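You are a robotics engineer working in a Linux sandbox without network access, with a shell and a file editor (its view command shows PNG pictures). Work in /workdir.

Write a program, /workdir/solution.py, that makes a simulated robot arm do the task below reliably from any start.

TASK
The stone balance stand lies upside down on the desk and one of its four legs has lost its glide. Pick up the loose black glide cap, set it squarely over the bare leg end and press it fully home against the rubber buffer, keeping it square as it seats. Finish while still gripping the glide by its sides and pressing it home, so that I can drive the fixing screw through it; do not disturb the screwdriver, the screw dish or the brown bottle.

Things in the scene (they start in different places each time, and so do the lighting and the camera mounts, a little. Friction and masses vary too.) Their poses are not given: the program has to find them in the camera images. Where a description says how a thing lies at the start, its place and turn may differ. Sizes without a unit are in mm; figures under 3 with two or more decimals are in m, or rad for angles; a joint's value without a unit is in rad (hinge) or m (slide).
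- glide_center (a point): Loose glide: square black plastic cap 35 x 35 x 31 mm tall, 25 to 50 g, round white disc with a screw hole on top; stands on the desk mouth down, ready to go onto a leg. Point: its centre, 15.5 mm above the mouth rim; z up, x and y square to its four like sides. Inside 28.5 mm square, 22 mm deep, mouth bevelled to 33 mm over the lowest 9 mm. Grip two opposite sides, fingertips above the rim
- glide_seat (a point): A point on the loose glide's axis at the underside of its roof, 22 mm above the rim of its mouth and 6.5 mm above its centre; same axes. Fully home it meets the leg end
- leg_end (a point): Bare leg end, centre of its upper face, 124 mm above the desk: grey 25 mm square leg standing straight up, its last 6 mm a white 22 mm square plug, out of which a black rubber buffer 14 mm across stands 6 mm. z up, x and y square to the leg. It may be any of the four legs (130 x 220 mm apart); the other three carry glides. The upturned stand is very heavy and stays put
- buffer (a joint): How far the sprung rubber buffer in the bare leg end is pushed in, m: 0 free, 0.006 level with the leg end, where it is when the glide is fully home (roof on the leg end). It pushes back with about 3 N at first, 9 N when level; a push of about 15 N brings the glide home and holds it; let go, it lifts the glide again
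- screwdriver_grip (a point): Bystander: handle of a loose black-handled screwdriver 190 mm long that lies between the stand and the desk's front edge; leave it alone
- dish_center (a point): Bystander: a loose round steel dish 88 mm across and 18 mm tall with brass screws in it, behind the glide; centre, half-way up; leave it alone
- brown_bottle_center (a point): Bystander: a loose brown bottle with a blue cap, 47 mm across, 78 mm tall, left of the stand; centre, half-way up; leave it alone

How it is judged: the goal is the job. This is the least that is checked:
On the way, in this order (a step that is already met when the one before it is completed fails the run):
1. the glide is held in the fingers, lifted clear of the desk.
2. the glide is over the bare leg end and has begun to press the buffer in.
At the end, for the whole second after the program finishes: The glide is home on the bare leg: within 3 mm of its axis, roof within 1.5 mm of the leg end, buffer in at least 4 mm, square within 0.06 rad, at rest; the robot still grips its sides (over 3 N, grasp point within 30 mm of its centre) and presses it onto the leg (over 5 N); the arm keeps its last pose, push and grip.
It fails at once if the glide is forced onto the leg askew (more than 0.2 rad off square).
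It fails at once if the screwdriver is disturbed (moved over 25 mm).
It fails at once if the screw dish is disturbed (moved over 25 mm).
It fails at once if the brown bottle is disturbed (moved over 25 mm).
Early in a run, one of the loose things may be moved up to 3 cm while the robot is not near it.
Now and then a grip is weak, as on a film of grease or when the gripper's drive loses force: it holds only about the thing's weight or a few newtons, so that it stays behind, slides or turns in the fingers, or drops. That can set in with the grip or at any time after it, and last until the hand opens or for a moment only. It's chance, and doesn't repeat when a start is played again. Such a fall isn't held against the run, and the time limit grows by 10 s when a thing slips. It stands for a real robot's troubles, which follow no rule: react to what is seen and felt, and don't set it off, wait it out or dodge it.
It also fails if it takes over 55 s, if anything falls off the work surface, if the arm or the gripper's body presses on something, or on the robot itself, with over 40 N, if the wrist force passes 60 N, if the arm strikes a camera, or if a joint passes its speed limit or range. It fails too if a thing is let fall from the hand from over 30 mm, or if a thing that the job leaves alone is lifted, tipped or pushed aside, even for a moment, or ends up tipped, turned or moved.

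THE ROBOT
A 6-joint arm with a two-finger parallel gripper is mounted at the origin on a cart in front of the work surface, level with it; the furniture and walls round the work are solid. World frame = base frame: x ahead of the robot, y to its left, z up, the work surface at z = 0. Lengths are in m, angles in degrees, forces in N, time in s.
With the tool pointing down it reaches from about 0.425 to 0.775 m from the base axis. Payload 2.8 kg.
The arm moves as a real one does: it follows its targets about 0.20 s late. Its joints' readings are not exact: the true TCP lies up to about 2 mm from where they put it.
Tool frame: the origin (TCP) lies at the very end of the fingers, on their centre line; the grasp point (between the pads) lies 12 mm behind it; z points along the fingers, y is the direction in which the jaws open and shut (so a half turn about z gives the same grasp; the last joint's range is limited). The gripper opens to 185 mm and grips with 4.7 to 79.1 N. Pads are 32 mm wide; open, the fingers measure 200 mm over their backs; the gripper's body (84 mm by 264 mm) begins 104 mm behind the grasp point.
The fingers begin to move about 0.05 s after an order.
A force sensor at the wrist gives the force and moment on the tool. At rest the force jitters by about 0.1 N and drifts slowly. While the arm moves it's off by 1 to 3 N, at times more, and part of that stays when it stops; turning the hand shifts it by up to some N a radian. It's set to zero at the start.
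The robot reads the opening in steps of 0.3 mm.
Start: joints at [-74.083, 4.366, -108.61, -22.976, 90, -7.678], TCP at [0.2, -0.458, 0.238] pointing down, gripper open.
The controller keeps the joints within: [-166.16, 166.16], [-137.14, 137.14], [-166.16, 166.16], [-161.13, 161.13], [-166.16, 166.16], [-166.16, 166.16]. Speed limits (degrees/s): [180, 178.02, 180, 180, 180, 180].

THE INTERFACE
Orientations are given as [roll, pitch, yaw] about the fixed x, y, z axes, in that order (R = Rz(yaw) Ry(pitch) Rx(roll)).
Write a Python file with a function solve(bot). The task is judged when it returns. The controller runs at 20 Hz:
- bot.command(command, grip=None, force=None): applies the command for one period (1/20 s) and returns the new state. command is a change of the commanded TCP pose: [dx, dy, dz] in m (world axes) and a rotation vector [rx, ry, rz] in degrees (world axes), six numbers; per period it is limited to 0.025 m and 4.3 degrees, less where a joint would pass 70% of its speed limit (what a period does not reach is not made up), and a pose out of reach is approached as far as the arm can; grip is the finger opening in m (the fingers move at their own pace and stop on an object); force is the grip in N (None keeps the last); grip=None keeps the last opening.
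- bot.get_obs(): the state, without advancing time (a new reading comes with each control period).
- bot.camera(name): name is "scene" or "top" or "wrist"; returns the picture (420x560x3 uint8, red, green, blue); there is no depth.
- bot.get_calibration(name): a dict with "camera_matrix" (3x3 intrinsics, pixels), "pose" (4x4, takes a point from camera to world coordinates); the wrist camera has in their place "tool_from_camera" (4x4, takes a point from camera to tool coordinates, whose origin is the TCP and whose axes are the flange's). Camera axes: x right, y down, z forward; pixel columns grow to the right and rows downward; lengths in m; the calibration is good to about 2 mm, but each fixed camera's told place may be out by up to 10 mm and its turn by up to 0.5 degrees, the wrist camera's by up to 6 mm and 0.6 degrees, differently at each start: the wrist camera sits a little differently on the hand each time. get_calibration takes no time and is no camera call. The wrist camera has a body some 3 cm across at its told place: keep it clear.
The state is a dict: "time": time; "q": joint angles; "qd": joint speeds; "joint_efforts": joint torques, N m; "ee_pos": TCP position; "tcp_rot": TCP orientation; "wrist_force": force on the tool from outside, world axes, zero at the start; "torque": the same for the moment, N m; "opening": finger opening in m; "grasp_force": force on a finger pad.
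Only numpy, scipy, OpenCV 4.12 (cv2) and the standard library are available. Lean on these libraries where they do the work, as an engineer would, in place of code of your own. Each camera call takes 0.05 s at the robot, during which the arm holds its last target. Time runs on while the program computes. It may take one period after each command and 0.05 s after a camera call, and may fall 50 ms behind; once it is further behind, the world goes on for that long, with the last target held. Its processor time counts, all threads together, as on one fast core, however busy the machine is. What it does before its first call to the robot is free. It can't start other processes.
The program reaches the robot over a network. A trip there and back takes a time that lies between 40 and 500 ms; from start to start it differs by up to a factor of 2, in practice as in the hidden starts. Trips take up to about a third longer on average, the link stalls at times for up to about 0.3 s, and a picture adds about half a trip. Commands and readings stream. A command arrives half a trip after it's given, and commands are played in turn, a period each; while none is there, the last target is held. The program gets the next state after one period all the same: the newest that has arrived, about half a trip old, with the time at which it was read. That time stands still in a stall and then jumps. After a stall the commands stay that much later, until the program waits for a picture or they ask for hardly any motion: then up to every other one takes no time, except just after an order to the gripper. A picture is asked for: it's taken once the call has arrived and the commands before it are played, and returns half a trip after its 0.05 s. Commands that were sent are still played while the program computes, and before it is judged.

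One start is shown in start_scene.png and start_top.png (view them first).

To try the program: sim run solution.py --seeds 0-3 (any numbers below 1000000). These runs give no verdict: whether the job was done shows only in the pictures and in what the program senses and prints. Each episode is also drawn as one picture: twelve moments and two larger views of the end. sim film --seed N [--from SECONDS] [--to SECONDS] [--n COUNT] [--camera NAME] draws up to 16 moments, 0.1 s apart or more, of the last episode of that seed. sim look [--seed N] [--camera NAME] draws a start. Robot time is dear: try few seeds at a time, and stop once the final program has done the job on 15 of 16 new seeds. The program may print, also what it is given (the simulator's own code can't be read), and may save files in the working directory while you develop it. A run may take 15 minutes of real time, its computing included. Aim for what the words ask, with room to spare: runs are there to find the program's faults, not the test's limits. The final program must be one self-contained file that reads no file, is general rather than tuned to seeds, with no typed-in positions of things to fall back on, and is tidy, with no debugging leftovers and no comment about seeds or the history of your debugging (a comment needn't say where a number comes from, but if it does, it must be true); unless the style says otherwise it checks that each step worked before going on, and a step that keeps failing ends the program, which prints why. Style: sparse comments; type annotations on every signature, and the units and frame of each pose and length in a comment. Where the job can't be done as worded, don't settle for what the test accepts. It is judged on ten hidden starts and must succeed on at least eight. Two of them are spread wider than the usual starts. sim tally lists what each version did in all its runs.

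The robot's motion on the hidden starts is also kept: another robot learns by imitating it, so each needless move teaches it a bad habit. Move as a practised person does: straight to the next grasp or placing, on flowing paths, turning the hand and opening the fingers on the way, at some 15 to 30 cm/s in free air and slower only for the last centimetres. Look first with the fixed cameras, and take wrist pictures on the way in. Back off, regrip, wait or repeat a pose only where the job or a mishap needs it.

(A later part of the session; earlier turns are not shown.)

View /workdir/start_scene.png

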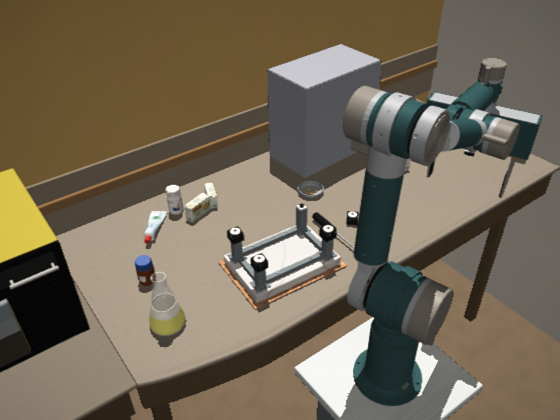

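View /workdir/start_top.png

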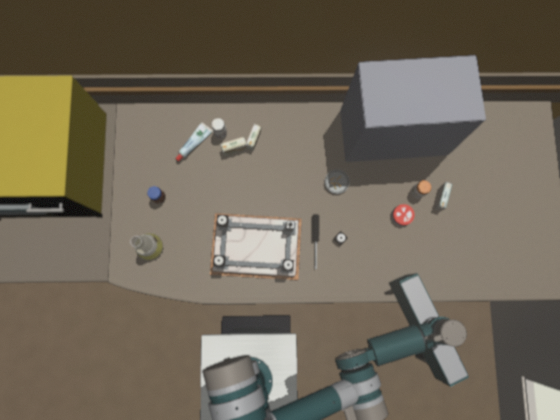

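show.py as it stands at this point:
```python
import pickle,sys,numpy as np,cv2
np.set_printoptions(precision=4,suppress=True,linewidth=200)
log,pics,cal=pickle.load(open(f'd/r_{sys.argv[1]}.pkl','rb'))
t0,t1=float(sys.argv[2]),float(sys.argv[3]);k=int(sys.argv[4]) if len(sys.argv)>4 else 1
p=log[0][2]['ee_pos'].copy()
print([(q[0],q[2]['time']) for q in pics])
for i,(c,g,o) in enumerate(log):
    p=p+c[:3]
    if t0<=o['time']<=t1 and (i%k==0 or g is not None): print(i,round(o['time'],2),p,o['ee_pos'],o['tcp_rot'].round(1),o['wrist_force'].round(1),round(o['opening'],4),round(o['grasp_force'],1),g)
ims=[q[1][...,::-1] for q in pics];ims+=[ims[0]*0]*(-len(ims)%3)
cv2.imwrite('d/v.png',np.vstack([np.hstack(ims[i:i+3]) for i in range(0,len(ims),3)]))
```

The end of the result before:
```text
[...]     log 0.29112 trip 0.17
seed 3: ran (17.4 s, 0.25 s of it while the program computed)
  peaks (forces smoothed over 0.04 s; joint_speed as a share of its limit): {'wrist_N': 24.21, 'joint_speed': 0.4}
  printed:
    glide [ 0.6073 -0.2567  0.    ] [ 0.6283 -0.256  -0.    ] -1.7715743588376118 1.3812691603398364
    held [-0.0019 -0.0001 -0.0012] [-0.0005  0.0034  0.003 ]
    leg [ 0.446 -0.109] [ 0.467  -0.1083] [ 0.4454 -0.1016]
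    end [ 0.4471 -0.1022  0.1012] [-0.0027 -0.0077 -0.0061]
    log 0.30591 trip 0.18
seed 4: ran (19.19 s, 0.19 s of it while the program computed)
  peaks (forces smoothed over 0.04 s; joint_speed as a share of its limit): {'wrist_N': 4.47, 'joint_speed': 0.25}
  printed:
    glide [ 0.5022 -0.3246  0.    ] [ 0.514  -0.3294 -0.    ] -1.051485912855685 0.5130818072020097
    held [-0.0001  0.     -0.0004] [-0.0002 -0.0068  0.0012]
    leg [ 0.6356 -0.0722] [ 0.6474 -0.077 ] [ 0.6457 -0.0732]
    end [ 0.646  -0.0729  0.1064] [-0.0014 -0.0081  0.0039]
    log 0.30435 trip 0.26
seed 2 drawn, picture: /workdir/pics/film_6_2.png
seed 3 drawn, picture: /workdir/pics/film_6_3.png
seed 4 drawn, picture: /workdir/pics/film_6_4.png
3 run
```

```bash
cd /workdir; python3 show.py 0.30591 9 18 2;  python3 show.py 0.30435 8 18 4; python3 show.py 0.29112 9 18 2
```

View /workdir/d/v.png

```text
[('wrist', 0.2), ('top', 0.4667), ('wrist', 3.5833), ('wrist', 8.7083), ('wrist', 15.9833)]
156 9.07 [ 0.4421 -0.1047  0.159 ] [ 0.43   -0.1152  0.1642] [180.   -0.   11.2] [-1.3  0.1 -0.7] 0.0349 45.0 None
158 9.17 [ 0.4465 -0.1009  0.149 ] [ 0.4305 -0.1138  0.1643] [180.   -0.   11.3] [-1.5 -0.3  0. ] 0.0349 45.0 None
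160 9.27 [ 0.4469 -0.1006  0.1408] [ 0.433  -0.1104  0.1631] [180.   -0.   11.2] [-2.5  0.  -0.5] 0.0349 45.0 None
162 9.36 [ 0.4469 -0.1006  0.136 ] [ 0.4391 -0.107   0.1604] [179.9  -0.2  11.1] [-1.5  0.1  0.8] 0.0349 45.0 None
164 9.47 [ 0.4469 -0.1006  0.1319] [ 0.4461 -0.1043  0.1541] [179.7  -0.4  11.1] [-0.8 -0.4  0.4] 0.0349 45.0 None
166 9.57 [ 0.4469 -0.1006  0.1279] [ 0.4486 -0.1028  0.147 ] [179.7  -0.4  11.1] [-0.9 -0.4 -0.1] 0.0349 45.0 None
168 9.67 [ 0.4469 -0.1006  0.1239] [ 0.4483 -0.1019  0.1404] [179.8  -0.3  11.1] [-1.3 -0.1 -0.4] 0.0349 45.0 None
170 9.77 [ 0.4469 -0.1006  0.1199] [ 0.4479 -0.1016  0.1353] [179.9  -0.3  11. ] [-1.3  0.2 -0.2] 0.0349 45.0 None
172 9.87 [ 0.4469 -0.1006  0.1161] [ 0.4477 -0.1014  0.1308] [179.9  -0.3  11. ] [-1.5  0.2 -0.3] 0.0349 45.0 None
174 9.97 [ 0.4469 -0.1006  0.1138] [ 0.4475 -0.1013  0.1266] [179.9  -0.3  11. ] [-1.3 -0.4 -0.8] 0.0349 45.0 None
176 10.06 [ 0.4469 -0.1006  0.1136] [ 0.4474 -0.1012  0.1227] [179.9  -0.3  11. ] [-1.5  0.4 -0.6] 0.0349 45.0 None
178 10.17 [ 0.4469 -0.1006  0.1136] [ 0.4471 -0.1011  0.1184] [180.   -0.2  11. ] [-1.4  0.1 -0.7] 0.0349 45.0 None
180 10.26 [ 0.4469 -0.1006  0.1136] [ 0.4471 -0.1011  0.1161] [180.   -0.2  11. ] [-3.7  0.5  3.6] 0.0349 45.0 None
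182 10.37 [ 0.4469 -0.1006  0.1136] [ 0.4471 -0.1011  0.1151] [180.   -0.2  11. ] [-5.3  1.4  4.3] 0.0349 45.0 None
184 10.46 [ 0.4469 -0.1006  0.1136] [ 0.4472 -0.1011  0.1149] [179.9  -0.2  11. ] [-5.2  1.2  4.8] 0.0349 45.0 None
186 10.57 [ 0.4469 -0.1006  0.1136] [ 0.4472 -0.1012  0.1148] [179.9  -0.3  11. ] [-5.   1.4  4.8] 0.0349 45.0 None
188 10.67 [ 0.4469 -0.1006  0.1134] [ 0.4473 -0.1012  0.1147] [179.9  -0.3  11. ] [-4.9  1.2  4.9] 0.0349 45.0 None
190 10.77 [ 0.4469 -0.1006  0.1132] [ 0.4472 -0.1012  0.1147] [179.9  -0.3  11. ] [-5.   1.3  4.9] 0.0349 45.0 None
192 10.87 [ 0.4469 -0.1006  0.113 ] [ 0.4473 -0.1012  0.1146] [179.9  -0.3  11. ] [-5.1  1.3  4.8] 0.0349 45.0 None
194 10.97 [ 0.4469 -0.1006  0.1128] [ 0.4472 -0.1012  0.1145] [179.9  -0.3  11. ] [-5.2  1.4  5.1] 0.0349 45.0 None
196 11.07 [ 0.4469 -0.1006  0.1126] [ 0.4473 -0.1012  0.1143] [179.9  -0.3  11. ] [-5.3  1.5  5.2] 0.0349 45.0 None
198 11.16 [ 0.4469 -0.1006  0.1124] [ 0.4472 -0.1011  0.1142] [179.9  -0.3  11. ] [-5.4  1.5  5.4] 0.0349 45.0 None
200 11.27 [ 0.4469 -0.1006  0.1122] [ 0.4473 -0.1012  0.114 ] [179.9  -0.3  11. ] [-5.6  1.5  5.6] 0.0349 45.0 None
202 11.37 [ 0.4469 -0.1006  0.112 ] [ 0.4472 -0.1012  0.1138] [179.9  -0.3  11. ] [-5.6  1.7  5.9] 0.0349 45.0 None
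204 11.47 [ 0.4469 -0.1006  0.1118] [ 0.4473 -0.1011  0.1136] [179.9  -0.3  11. ] [-5.9  1.7  5.9] 0.0349 45.0 None
206 11.56 [ 0.4469 -0.1006  0.1116] [ 0.4473 -0.1012  0.1134] [179.9  -0.3  11. ] [-6.   1.7  6. ] 0.0349 45.0 None
208 11.67 [ 0.4469 -0.1006  0.1114] [ 0.4473 -0.1012  0.1132] [179.9  -0.3  11. ] [-6.   1.8  6.3] 0.0349 45.0 None
210 11.77 [ 0.4469 -0.1006  0.1112] [ 0.4473 -0.1012  0.113 ] [179.9  -0.3  11. ] [-6.3  1.6  6.5] 0.0349 45.0 None
212 11.87 [ 0.4469 -0.1006  0.111 ] [ 0.4473 -0.1012  0.1128] [179.9  -0.3  11. ] [-6.3  1.7  6.6] 0.0349 45.0 None
214 11.97 [ 0.4469 -0.1006  0.1108] [ 0.4473 -0.1012  0.1126] [179.9  -0.3  11. ] [-6.5  1.9  6.9] 0.0349 45.0 None
216 12.07 [ 0.4469 -0.1006  0.1106] [ 0.4473 -0.1012  0.1124] [179.9  -0.3  11. ] [-6.6  1.9  7.1] 0.0349 45.0 None
218 12.17 [ 0.4469 -0.1006  0.1104] [ 0.4473 -0.1012  0.1122] [179.9  -0.3  11. ] [-6.6  1.9  7.2] 0.0349 45.0 None
220 12.27 [ 0.4469 -0.1006  0.1102] [ 0.4473 -0.1012  0.112 ] [179.9  -0.3  11. ] [-7.   2.1  7.6] 0.0349 45.0 None
222 12.37 [ 0.4469 -0.1006  0.11  ] [ 0.4473 -0.1012  0.1118] [179.9  -0.3  11. ] [-7.   2.   7.8] 0.0349 45.0 None
224 12.47 [ 0.4469 -0.1006  0.1098] [ 0.4473 -0.1012  0.1117] [179.9  -0.3  11. ] [-7.2  2.   7.9] 0.0349 45.0 None
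226 12.57 [ 0.4469 -0.1006  0.1096] [ 0.4473 -0.1012  0.1115] [179.9  -0.3  11. ] [-7.3  2.2  8.2] 0.0349 45.0 None
228 12.67 [ 0.4469 -0.1006  0.1094] [ 0.4473 -0.1012  0.1113] [179.9  -0.3  11. ] [-6.5  2.1  8.6] 0.0349 45.0 None
230 12.77 [ 0.4469 -0.1006  0.1092] [ 0.4475 -0.1013  0.1113] [179.9  -0.3  11. ] [-6.5  2.   8.7] 0.0349 45.0 None
232 12.87 [ 0.4469 -0.1006  0.109 ] [ 0.4478 -0.1013  0.1113] [179.9  -0.3  11. ] [-6.8  2.1  9.5] 0.0349 45.0 None
234 12.97 [ 0.4469 -0.1006  0.1088] [ 0.4479 -0.1014  0.1113] [179.9  -0.4  11. ] [-7.1  2.4 11.6] 0.0349 45.0 None
236 13.07 [ 0.4469 -0.1006  0.1086] [ 0.448  -0.1014  0.1113] [179.8  -0.4  11. ] [-7.8  2.7 13.2] 0.0349 45.0 None
238 13.17 [ 0.4469 -0.1006  0.1084] [ 0.4482 -0.1015  0.1113] [179.8  -0.4  11. ] [-10.    3.2  16. ] 0.0349 45.0 None
240 13.27 [ 0.4469 -0.1006  0.1083] [ 0.4484 -0.1016  0.1113] [179.8  -0.4  11. ] [-10.7   3.5  17.6] 0.0349 45.0 None
242 13.37 [ 0.4469 -0.1006  0.1083] [ 0.4486 -0.1016  0.1113] [179.8  -0.5  11. ] [-9.1  3.  17.7] 0.0349 45.0 None
244 13.46 [ 0.4469 -0.1006  0.1083] [ 0.4487 -0.1017  0.1113] [179.8  -0.5  11. ] [-9.3  3.2 19.1] 0.0349 45.0 None
246 13.57 [ 0.4469 -0.1006  0.1083] [ 0.4488 -0.1017  0.1113] [179.8  -0.5  11. ] [-12.2   4.2  21.7] 0.0349 45.0 None
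248 13.67 [ 0.4469 -0.1006  0.1083] [ 0.4488 -0.1018  0.1113] [179.8  -0.5  11. ] [-11.4   4.1  21.2] 0.0349 45.0 None
250 13.77 [ 0.4469 -0.1006  0.1083] [ 0.4488 -0.1018  0.1113] [179.8  -0.5  11. ] [-11.6   3.9  21.2] 0.0349 45.0 None
252 13.87 [ 0.4469 -0.1006  0.1083] [ 0.4488 -0.1018  0.1113] [179.8  -0.5  11. ] [-11.6   4.1  21.1] 0.0349 45.0 None
254 13.97 [ 0.4469 -0.1006  0.1083] [ 0.4488 -0.1018  0.1113] [179.8  -0.5  11. ] [-11.5   4.   21.2] 0.0349 45.0 None
256 14.07 [ 0.4469 -0.1006  0.1083] [ 0.4488 -0.1018  0.1113] [179.8  -0.5  11. ] [-11.5   4.1  21.2] 0.0349 45.0 None
258 14.17 [ 0.4469 -0.1006  0.1083] [ 0.4489 -0.1018  0.1113] [179.8  -0.5  11. ] [-11.6   4.   21.2] 0.0349 45.0 None
260 14.26 [ 0.4469 -0.1006  0.1083] [ 0.4489 -0.1018  0.1113] [179.8  -0.5  11. ] [-11.6   4.   21.2] 0.0349 45.0 None
262 14.37 [ 0.4469 -0.1006  0.1083] [ 0.4488 -0.1018  0.1113] [179.8  -0.5  11. ] [-11.5   4.1  21.2] 0.0349 45.0 None
264 14.46 [ 0.4469 -0.1006  0.1083] [ 0.4488 -0.1018  0.1113] [179.8  -0.5  11. ] [-11.5   4.   21.2] 0.0349 45.0 None
266 14.57 [ 0.4469 -0.1006  0.1083] [ 0.4488 -0.1018  0.1113] [179.8  -0.5  11. ] [-11.5   4.1  21.1] 0.0349 45.0 None
268 14.67 [ 0.4469 -0.1006  0.1083] [ 0.4488 -0.1018  0.1113] [179.8  -0.5  11. ] [-11.5   4.1  21.2] 0.0349 45.0 None
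270 14.77 [ 0.4469 -0.1006  0.1083] [ 0.4489 -0.1018  0.1113] [179.8  -0.5  11. ] [-11.7   3.9  21.1] 0.0349 45.0 None
272 14.87 [ 0.4469 -0.1006  0.1083] [ 0.4488 -0.1018  0.1113] [179.8  -0.5  11. ] [-11.7   3.9  21.2] 0.0349 45.0 None
274 14.97 [ 0.4469 -0.1006  0.1083] [ 0.4488 -0.1018  0.1113] [179.8  -0.5  11. ] [-11.6   4.1  21.2] 0.0349 45.0 None
276 15.06 [ 0.4469 -0.1006  0.1083] [ 0.4488 -0.1018  0.1113] [179.8  -0.5  11. ] [-11.5   4.   21.3] 0.0349 45.0 None
278 15.17 [ 0.4469 -0.1006  0.1083] [ 0.4489 -0.1018  0.1113] [179.8  -0.5  11. ] [-11.6   4.1  21.2] 0.0349 45.0 None
280 15.27 [ 0.4469 -0.1006  0.1083] [ 0.4488 -0.1018  0.1113] [179.8  -0.5  11. ] [-11.6   4.   21.3] 0.0349 45.0 None
282 15.37 [ 0.4469 -0.1006  0.1083] [ 0.4488 -0.1018  0.1113] [179.8  -0.5  11. ] [-11.5   4.   21.3] 0.0349 45.0 None
284 15.47 [ 0.4469 -0.1006  0.1083] [ 0.4488 -0.1018  0.1113] [179.8  -0.5  11. ] [-11.5   4.2  21.2] 0.0349 45.0 None
286 15.57 [ 0.4469 -0.1006  0.1083] [ 0.4488 -0.1018  0.1113] [179.8  -0.5  11. ] [-11.6   4.1  21.3] 0.0349 45.0 None
288 15.67 [ 0.4469 -0.1006  0.1083] [ 0.4488 -0.1018  0.1113] [179.8  -0.5  11. ] [-11.4   4.   21.3] 0.0349 45.0 None
[('wrist', 0.2833), ('top', 0.6667), ('wrist', 3.5), ('wrist', 7.9417), ('wrist', 17.7333)]
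128 8.04 [ 0.6102 -0.0748  0.1632] [ 0.6089 -0.0753  0.164 ] [180.    0.1  -1.8] [ 2.7 -1.  -0.6] 0.0349 5.0 None
132 8.24 [ 0.6259 -0.0738  0.1618] [ 0.609  -0.0752  0.164 ] [180.    0.1  -1.7] [ 2.8 -0.9 -0.5] 0.0349 5.0 None
136 8.44 [ 0.6455 -0.0727  0.1467] [ 0.6113 -0.0751  0.164 ] [180.    0.1  -1.8] [ 1.7 -0.9 -0.4] 0.0349 5.0 None
140 8.64 [ 0.6458 -0.0726  0.1345] [ 0.6267 -0.0744  0.1623] [179.9   0.2  -1.8] [ 2.6 -1.4 -0.2] 0.0349 5.0 None
144 8.84 [ 0.6458 -0.0726  0.1265] [ 0.6412 -0.073   0.1474] [-180.     0.6   -1.8] [ 3.  -0.5 -1. ] 0.0349 5.0 None
148 9.03 [ 0.6458 -0.0726  0.1185] [ 0.6468 -0.0735  0.1384] [179.9   0.3  -1.8] [ 3.  -1.1  0.1] 0.0349 5.0 None
152 9.24 [ 0.6458 -0.0726  0.1128] [ 0.6467 -0.0734  0.1291] [179.9   0.3  -1.8] [ 3.  -1.4 -0.4] 0.0349 5.0 None
156 9.44 [ 0.6458 -0.0726  0.1126] [ 0.6462 -0.0732  0.1203] [179.9   0.4  -1.8] [ 2.9 -0.9 -0.2] 0.0349 5.0 None
160 9.63 [ 0.6458 -0.0726  0.1126] [ 0.6459 -0.0732  0.1147] [180.    0.4  -1.8] [ 2.8 -0.9  0.4] 0.0349 5.0 None
164 9.84 [ 0.6458 -0.0726  0.1126] [ 0.6461 -0.0732  0.1139] [180.    0.4  -1.8] [ 2.7 -0.7  0.6] 0.0349 5.0 None
168 10.03 [ 0.6458 -0.0726  0.1122] [ 0.6461 -0.0731  0.1137] [180.    0.4  -1.8] [ 2.8 -0.8  0.4] 0.0349 5.0 None
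172 10.24 [ 0.6458 -0.0726  0.1118] [ 0.646  -0.0732  0.1134] [180.    0.4  -1.8] [ 2.7 -0.8  0.5] 0.0349 5.0 None
176 10.44 [ 0.6458 -0.0726  0.1114] [ 0.6459 -0.0732  0.113 ] [180.    0.4  -1.8] [ 2.5 -1.1  0.6] 0.0349 5.0 None
180 10.63 [ 0.6458 -0.0726  0.111 ] [ 0.6459 -0.0731  0.1126] [180.    0.4  -1.8] [ 2.4 -1.2  0.5] 0.0349 5.0 None
184 10.84 [ 0.6458 -0.0726  0.1106] [ 0.6459 -0.0732  0.1122] [180.    0.4  -1.8] [ 2.6 -1.3  0.6] 0.0349 5.0 None
188 11.04 [ 0.6458 -0.0726  0.1102] [ 0.6459 -0.0731  0.1118] [180.    0.4  -1.8] [ 2.4 -1.   0.6] 0.0349 5.0 None
192 11.24 [ 0.6458 -0.0726  0.1098] [ 0.646  -0.0731  0.1115] [180.    0.4  -1.8] [ 2.4 -1.1  0.6] 0.0349 5.0 None
196 11.44 [ 0.6458 -0.0726  0.1094] [ 0.6459 -0.0732  0.111 ] [180.    0.4  -1.8] [ 2.5 -1.   0.6] 0.0349 5.0 None
200 11.64 [ 0.6458 -0.0726  0.109 ] [ 0.6459 -0.0732  0.1106] [180.    0.4  -1.8] [ 2.7 -1.1  0.4] 0.0349 5.0 None
204 11.84 [ 0.6458 -0.0726  0.1086] [ 0.6459 -0.0731  0.1103] [180.    0.4  -1.8] [ 2.7 -1.1  0.6] 0.0349 5.0 None
208 12.04 [ 0.6458 -0.0726  0.1082] [ 0.6459 -0.0732  0.1098] [180.    0.4  -1.8] [ 2.7 -1.2  0.4] 0.0349 5.0 None
212 12.24 [ 0.6458 -0.0726  0.1078] [ 0.6459 -0.0731  0.1094] [180.    0.4  -1.8] [ 2.8 -0.9  0.4] 0.0349 5.0 None
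216 12.44 [ 0.6458 -0.0726  0.1074] [ 0.6459 -0.0731  0.1091] [180.    0.4  -1.8] [ 2.6 -1.   0.6] 0.0349 5.0 None
220 12.64 [ 0.6458 -0.0726  0.107 ] [ 0.6459 -0.0731  0.1087] [180.    0.4  -1.8] [ 2.5 -1.   0.6] 0.0349 5.0 None
224 12.84 [ 0.6458 -0.0726  0.1066] [ 0.6459 -0.0732  0.1082] [180.    0.4  -1.8] [ 2.7 -1.2  0.6] 0.0349 5.0 None
228 13.04 [ 0.6458 -0.0726  0.1062] [ 0.6459 -0.0731  0.1078] [180.    0.4  -1.8] [ 2.7 -1.2  0.6] 0.0349 5.0 None
232 13.24 [ 0.6458 -0.0726  0.1058] [ 0.6459 -0.0731  0.1075] [180.    0.4  -1.8] [ 2.5 -1.   0.7] 0.0349 5.0 None
236 13.44 [ 0.6458 -0.0726  0.1054] [ 0.6459 -0.0731  0.107 ] [180.    0.4  -1.8] [ 2.7 -1.   0.8] 0.0349 5.0 None
240 13.64 [ 0.6458 -0.0726  0.105 ] [ 0.6459 -0.0732  0.1066] [180.    0.4  -1.8] [ 2.6 -0.9  0.6] 0.0349 5.0 None
244 13.84 [ 0.6458 -0.0726  0.1046] [ 0.6459 -0.0732  0.1062] [180.    0.4  -1.8] [ 2.8 -1.2  0.6] 0.0349 5.0 None
248 14.04 [ 0.6458 -0.0726  0.1042] [ 0.6459 -0.0731  0.1059] [180.    0.4  -1.8] [ 2.7 -0.8  0.7] 0.0349 5.0 None
252 14.23 [ 0.6458 -0.0726  0.1038] [ 0.6459 -0.0731  0.1054] [179.9   0.4  -1.8] [ 2.7 -1.5  0.7] 0.0349 5.0 None
256 14.44 [ 0.6458 -0.0726  0.1034] [ 0.6459 -0.073   0.1051] [179.9   0.4  -1.8] [ 2.8 -1.7  0.6] 0.0349 5.0 None
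260 14.64 [ 0.6458 -0.0726  0.103 ] [ 0.6459 -0.073   0.1046] [179.9   0.4  -1.8] [ 2.6 -1.5  0.6] 0.0349 5.0 None
264 14.84 [ 0.6458 -0.0726  0.1026] [ 0.6459 -0.0731  0.1042] [179.9   0.4  -1.8] [ 2.7 -1.6  0.7] 0.0349 5.0 None
268 15.04 [ 0.6458 -0.0726  0.1026] [ 0.646  -0.0731  0.104 ] [179.9   0.4  -1.8] [ 0.7 -1.5  2.8] 0.0349 45.0 None
272 15.24 [ 0.6458 -0.0726  0.1026] [ 0.646  -0.073   0.1036] [179.9   0.4  -1.8] [ 0.6 -1.5  3. ] 0.0349 45.0 None
276 15.44 [ 0.6458 -0.0726  0.1026] [ 0.646  -0.0731  0.1035] [179.9   0.4  -1.8] [ 0.6 -1.4  3.2] 0.0349 45.0 None
280 15.64 [ 0.6458 -0.0726  0.1026] [ 0.646  -0.0731  0.1034] [179.9   0.4  -1.8] [ 0.7 -1.3  3.3] 0.0349 45.0 None
284 15.83 [ 0.6458 -0.0726  0.1026] [ 0.646  -0.0731  0.1034] [179.9   0.4  -1.8] [ 0.7 -1.5  3.3] 0.0349 45.0 None
288 16.04 [ 0.6458 -0.0726  0.1026] [ 0.646  -0.0731  0.1034] [179.9   0.4  -1.8] [ 0.9 -1.5  3.3] 0.0349 45.0 None
292 16.24 [ 0.6458 -0.0726  0.1026] [ 0.646  -0.0731  0.1035] [179.9   0.4  -1.8] [ 0.9 -1.4  3.3] 0.0349 45.0 None
296 16.44 [ 0.6458 -0.0726  0.1026] [ 0.646  -0.073   0.1034] [179.9   0.4  -1.8] [ 1.  -1.5  3.2] 0.0349 45.0 None
300 16.64 [ 0.6458 -0.0726  0.1026] [ 0.646  -0.073   0.1035] [179.9   0.4  -1.8] [ 1.2 -1.6  3.3] 0.0349 45.0 None
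304 16.84 [ 0.6458 -0.0726  0.1026] [ 0.646  -0.0731  0.1034] [179.9   0.4  -1.8] [ 1.2 -1.6  3.2] 0.0349 45.0 None
308 17.03 [ 0.6458 -0.0726  0.1026] [ 0.646  -0.073   0.1034] [179.9   0.4  -1.8] [ 1.2 -1.6  3.3] 0.0349 45.0 None
312 17.24 [ 0.6458 -0.0726  0.1026] [ 0.646  -0.0731  0.1035] [179.9   0.4  -1.8] [ 1.3 -1.5  3.3] 0.0349 45.0 None
[('wrist', 0.1833), ('top', 0.4333), ('wrist', 3.3833), ('wrist', 8.2917), ('wrist', 15.6083)]
158 9.09 [0.4824 0.0705 0.1304] [0.4817 0.072  0.1503] [179.9  -0.3   0. ] [ 0.4  0.8 -0.3] 0.0349 45.0 None
160 9.19 [0.4824 0.0705 0.1264] [0.484  0.0708 0.1439] [179.9  -0.4   0. ] [ 0.6  1.5 -0.7] 0.0349 45.0 None
162 9.29 [0.4824 0.0705 0.1224] [0.4834 0.0703 0.1378] [179.9  -0.3   0. ] [ 0.   1.3 -0.5] 0.0349 45.0 None
164 9.39 [0.4824 0.0705 0.1184] [0.4831 0.0702 0.1333] [179.9  -0.3   0. ] [-0.   1.2 -0. ] 0.0349 45.0 None
166 9.49 [0.4824 0.0705 0.1149] [0.483  0.0701 0.1291] [179.9  -0.3   0. ] [-0.   1.2 -0.3] 0.0349 45.0 None
168 9.59 [0.4824 0.0705 0.1135] [0.4829 0.07   0.1248] [179.9  -0.2   0. ] [-0.1  1.1 -0.3] 0.0349 45.0 None
170 9.69 [0.4824 0.0705 0.1135] [0.4827 0.07   0.1207] [179.9  -0.2   0. ] [ 0.2  1.1 -0.4] 0.0349 45.0 None
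172 9.79 [0.4824 0.0705 0.1135] [0.4825 0.07   0.1171] [179.9  -0.1   0. ] [-0.2  1.2 -0.5] 0.0349 45.0 None
174 9.89 [0.4824 0.0705 0.1135] [0.4825 0.07   0.1154] [179.9  -0.2   0. ] [-3.4  1.3  3.9] 0.0349 45.0 None
176 9.99 [0.4824 0.0705 0.1135] [0.4827 0.07   0.115 ] [179.9  -0.2   0. ] [-3.2  1.4  4.6] 0.0349 45.0 None
178 10.09 [0.4824 0.0705 0.1135] [0.4828 0.07   0.1148] [179.9  -0.2   0. ] [-3.5  1.2  4.8] 0.0349 45.0 None
180 10.19 [0.4824 0.0705 0.1135] [0.4827 0.07   0.1146] [179.9  -0.2   0. ] [-3.5  1.2  4.8] 0.0349 45.0 None
182 10.29 [0.4824 0.0705 0.1133] [0.4827 0.07   0.1146] [179.9  -0.2   0. ] [-3.3  1.2  4.8] 0.0349 45.0 None
184 10.39 [0.4824 0.0705 0.1131] [0.4827 0.07   0.1145] [179.9  -0.2   0. ] [-3.1  1.4  5. ] 0.0349 45.0 None
186 10.49 [0.4824 0.0705 0.1129] [0.4827 0.07   0.1144] [179.9  -0.2   0. ] [-3.2  1.2  4.9] 0.0349 45.0 None
188 10.59 [0.4824 0.0705 0.1127] [0.4827 0.07   0.1143] [179.9  -0.2   0. ] [-3.2  1.2  5.3] 0.0349 45.0 None
190 10.69 [0.4824 0.0705 0.1125] [0.4828 0.07   0.1141] [179.9  -0.2   0. ] [-3.1  1.4  5.6] 0.0349 45.0 None
192 10.79 [0.4824 0.0705 0.1123] [0.4828 0.07   0.1139] [179.9  -0.2   0. ] [-3.4  1.3  5.6] 0.0349 45.0 None
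194 10.89 [0.4824 0.0705 0.1121] [0.4827 0.07   0.1138] [179.9  -0.2   0. ] [-3.5  1.2  5.9] 0.0349 45.0 None
196 10.99 [0.4824 0.0705 0.1119] [0.4827 0.07   0.1135] [179.9  -0.2   0. ] [-3.5  1.1  5.9] 0.0349 45.0 None
198 11.09 [0.4824 0.0705 0.1117] [0.4827 0.07   0.1134] [179.9  -0.2   0. ] [-3.9  1.2  6.2] 0.0349 45.0 None
200 11.19 [0.4824 0.0705 0.1115] [0.4828 0.07   0.1132] [179.9  -0.2   0. ] [-3.9  1.2  6.5] 0.0349 45.0 None
202 11.29 [0.4824 0.0705 0.1113] [0.4828 0.07   0.113 ] [179.9  -0.2   0. ] [-4.2  1.3  6.7] 0.0349 45.0 None
204 11.39 [0.4824 0.0705 0.1111] [0.4828 0.07   0.1128] [179.9  -0.2   0. ] [-4.4  1.1  6.8] 0.0349 45.0 None
206 11.49 [0.4824 0.0705 0.1109] [0.4828 0.07   0.1126] [179.9  -0.2   0. ] [-4.6  1.2  6.9] 0.0349 45.0 None
208 11.59 [0.4824 0.0705 0.1107] [0.4828 0.07   0.1124] [179.9  -0.2   0. ] [-4.6  1.2  7.1] 0.0349 45.0 None
210 11.69 [0.4824 0.0705 0.1105] [0.4828 0.07   0.1122] [179.9  -0.2   0. ] [-4.8  1.1  7.4] 0.0349 45.0 None
212 11.79 [0.4824 0.0705 0.1103] [0.4828 0.07   0.112 ] [179.9  -0.2   0. ] [-4.8  1.3  7.7] 0.0349 45.0 None
214 11.89 [0.4824 0.0705 0.1101] [0.4828 0.07   0.1119] [179.9  -0.2   0. ] [-5.   1.1  7.7] 0.0349 45.0 None
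216 11.99 [0.4824 0.0705 0.1099] [0.4828 0.07   0.1116] [179.9  -0.2   0. ] [-5.2  1.2  8.1] 0.0349 45.0 None
218 12.09 [0.4824 0.0705 0.1097] [0.4828 0.07   0.1115] [179.9  -0.2   0. ] [-5.3  1.2  8.2] 0.0349 45.0 None
220 12.19 [0.4824 0.0705 0.1095] [0.4828 0.07   0.1113] [179.9  -0.2   0. ] [-5.5  1.3  8.3] 0.0349 45.0 None
222 12.29 [0.4824 0.0705 0.1093] [0.4828 0.07   0.1111] [179.9  -0.2   0. ] [-5.5  1.2  8.3] 0.0349 45.0 None
224 12.39 [0.4824 0.0705 0.1091] [0.4829 0.07   0.1111] [179.9  -0.3   0. ] [-6.7  1.2 10.5] 0.0349 45.0 None
226 12.49 [0.4824 0.0705 0.1089] [0.4831 0.07   0.1111] [179.9  -0.3   0. ] [-5.5  1.1 11.1] 0.0349 45.0 None
228 12.59 [0.4824 0.0705 0.1087] [0.4833 0.07   0.111 ] [179.9  -0.3   0. ] [-7.4  1.2 12.9] 0.0349 45.0 None
230 12.69 [0.4824 0.0705 0.1085] [0.4835 0.07   0.1111] [179.9  -0.4   0. ] [-6.1  1.2 13.1] 0.0349 45.0 None
232 12.79 [0.4824 0.0705 0.1083] [0.4836 0.07   0.111 ] [179.9  -0.4   0. ] [-8.1  1.3 15.3] 0.0349 45.0 None
234 12.89 [0.4824 0.0705 0.1082] [0.4838 0.07   0.111 ] [179.9  -0.4   0. ] [-11.1   1.4  19.8] 0.0349 45.0 None
236 12.99 [0.4824 0.0705 0.1082] [0.4838 0.07   0.111 ] [179.9  -0.4   0. ] [-13.6   0.9  23. ] 0.0349 45.0 None
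238 13.09 [0.4824 0.0705 0.1082] [0.4838 0.07   0.111 ] [179.9  -0.5   0. ] [-16.7   1.   26.6] 0.0349 45.0 None
240 13.19 [0.4824 0.0705 0.1082] [0.4838 0.07   0.111 ] [179.9  -0.5   0. ] [-17.6   0.7  27.6] 0.0349 45.0 None
242 13.29 [0.4824 0.0705 0.1082] [0.4838 0.07   0.111 ] [179.9  -0.5   0. ] [-17.9   0.9  28.2] 0.0349 45.0 None
244 13.39 [0.4824 0.0705 0.1082] [0.4838 0.07   0.111 ] [179.9  -0.5   0. ] [-18.    0.9  28.3] 0.0349 45.0 None
246 13.49 [0.4824 0.0705 0.1082] [0.4838 0.07   0.111 ] [179.9  -0.5   0. ] [-18.1   0.8  28.3] 0.0349 45.0 None
248 13.59 [0.4824 0.0705 0.1082] [0.4838 0.07   0.111 ] [179.9  -0.5   0. ] [-18.3   0.6  28.2] 0.0349 45.0 None
250 13.69 [0.4824 0.0705 0.1082] [0.4838 0.07   0.111 ] [179.9  -0.5   0. ] [-18.1   0.7  28.3] 0.0349 45.0 None
252 13.79 [0.4824 0.0705 0.1082] [0.4838 0.07   0.111 ] [179.9  -0.5   0. ] [-18.1   0.6  28.2] 0.0349 45.0 None
254 13.89 [0.4824 0.0705 0.1082] [0.4838 0.07   0.111 ] [179.9  -0.5   0. ] [-18.1   0.7  28.3] 0.0349 45.0 None
256 13.99 [0.4824 0.0705 0.1082] [0.4838 0.07   0.111 ] [179.9  -0.5   0. ] [-18.    0.9  28.3] 0.0349 45.0 None
258 14.09 [0.4824 0.0705 0.1082] [0.4838 0.07   0.111 ] [179.9  -0.5   0. ] [-18.1   0.7  28.3] 0.0349 45.0 None
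260 14.19 [0.4824 0.0705 0.1082] [0.4838 0.07   0.111 ] [179.9  -0.5   0. ] [-18.1   0.9  28.4] 0.0349 45.0 None
262 14.29 [0.4824 0.0705 0.1082] [0.4838 0.07   0.111 ] [179.9  -0.5   0. ] [-18.1   0.7  28.2] 0.0349 45.0 None
264 14.39 [0.4824 0.0705 0.1082] [0.4838 0.07   0.111 ] [179.9  -0.5   0. ] [-18.1   0.7  28.3] 0.0349 45.0 None
266 14.49 [0.4824 0.0705 0.1082] [0.4838 0.07   0.111 ] [179.9  -0.5   0. ] [-18.1   0.8  28.4] 0.0349 45.0 None
268 14.59 [0.4824 0.0705 0.1082] [0.4838 0.07   0.111 ] [179.9  -0.5   0. ] [-18.1   0.8  28.2] 0.0349 45.0 None
270 14.69 [0.4824 0.0705 0.1082] [0.4838 0.07   0.111 ] [179.9  -0.5   0. ] [-18.1   0.9  28.2] 0.0349 45.0 None
272 14.79 [0.4824 0.0705 0.1082] [0.4838 0.07   0.111 ] [179.9  -0.5   0. ] [-18.2   0.6  28.3] 0.0349 45.0 None
274 14.89 [0.4824 0.0705 0.1082] [0.4838 0.07   0.111 ] [179.9  -0.5   0. ] [-18.2   0.9  28.2] 0.0349 45.0 None
276 14.99 [0.4824 0.0705 0.1082] [0.4838 0.07   0.111 ] [179.9  -0.5   0. ] [-18.2   0.8  28.3] 0.0349 45.0 None
278 15.09 [0.4824 0.0705 0.1082] [0.4838 0.07   0.111 ] [179.9  -0.5   0. ] [-18.3   0.8  28.3] 0.0349 45.0 None
280 15.19 [0.4824 0.0705 0.1082] [0.4838 0.07   0.111 ] [179.9  -0.5   0. ] [-18.1   0.7  28.2] 0.0349 45.0 None
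282 15.29 [0.4824 0.0705 0.1082] [0.4838 0.07   0.111 ] [179.9  -0.5   0. ] [-18.2   0.7  28.4] 0.0349 45.0 None
```

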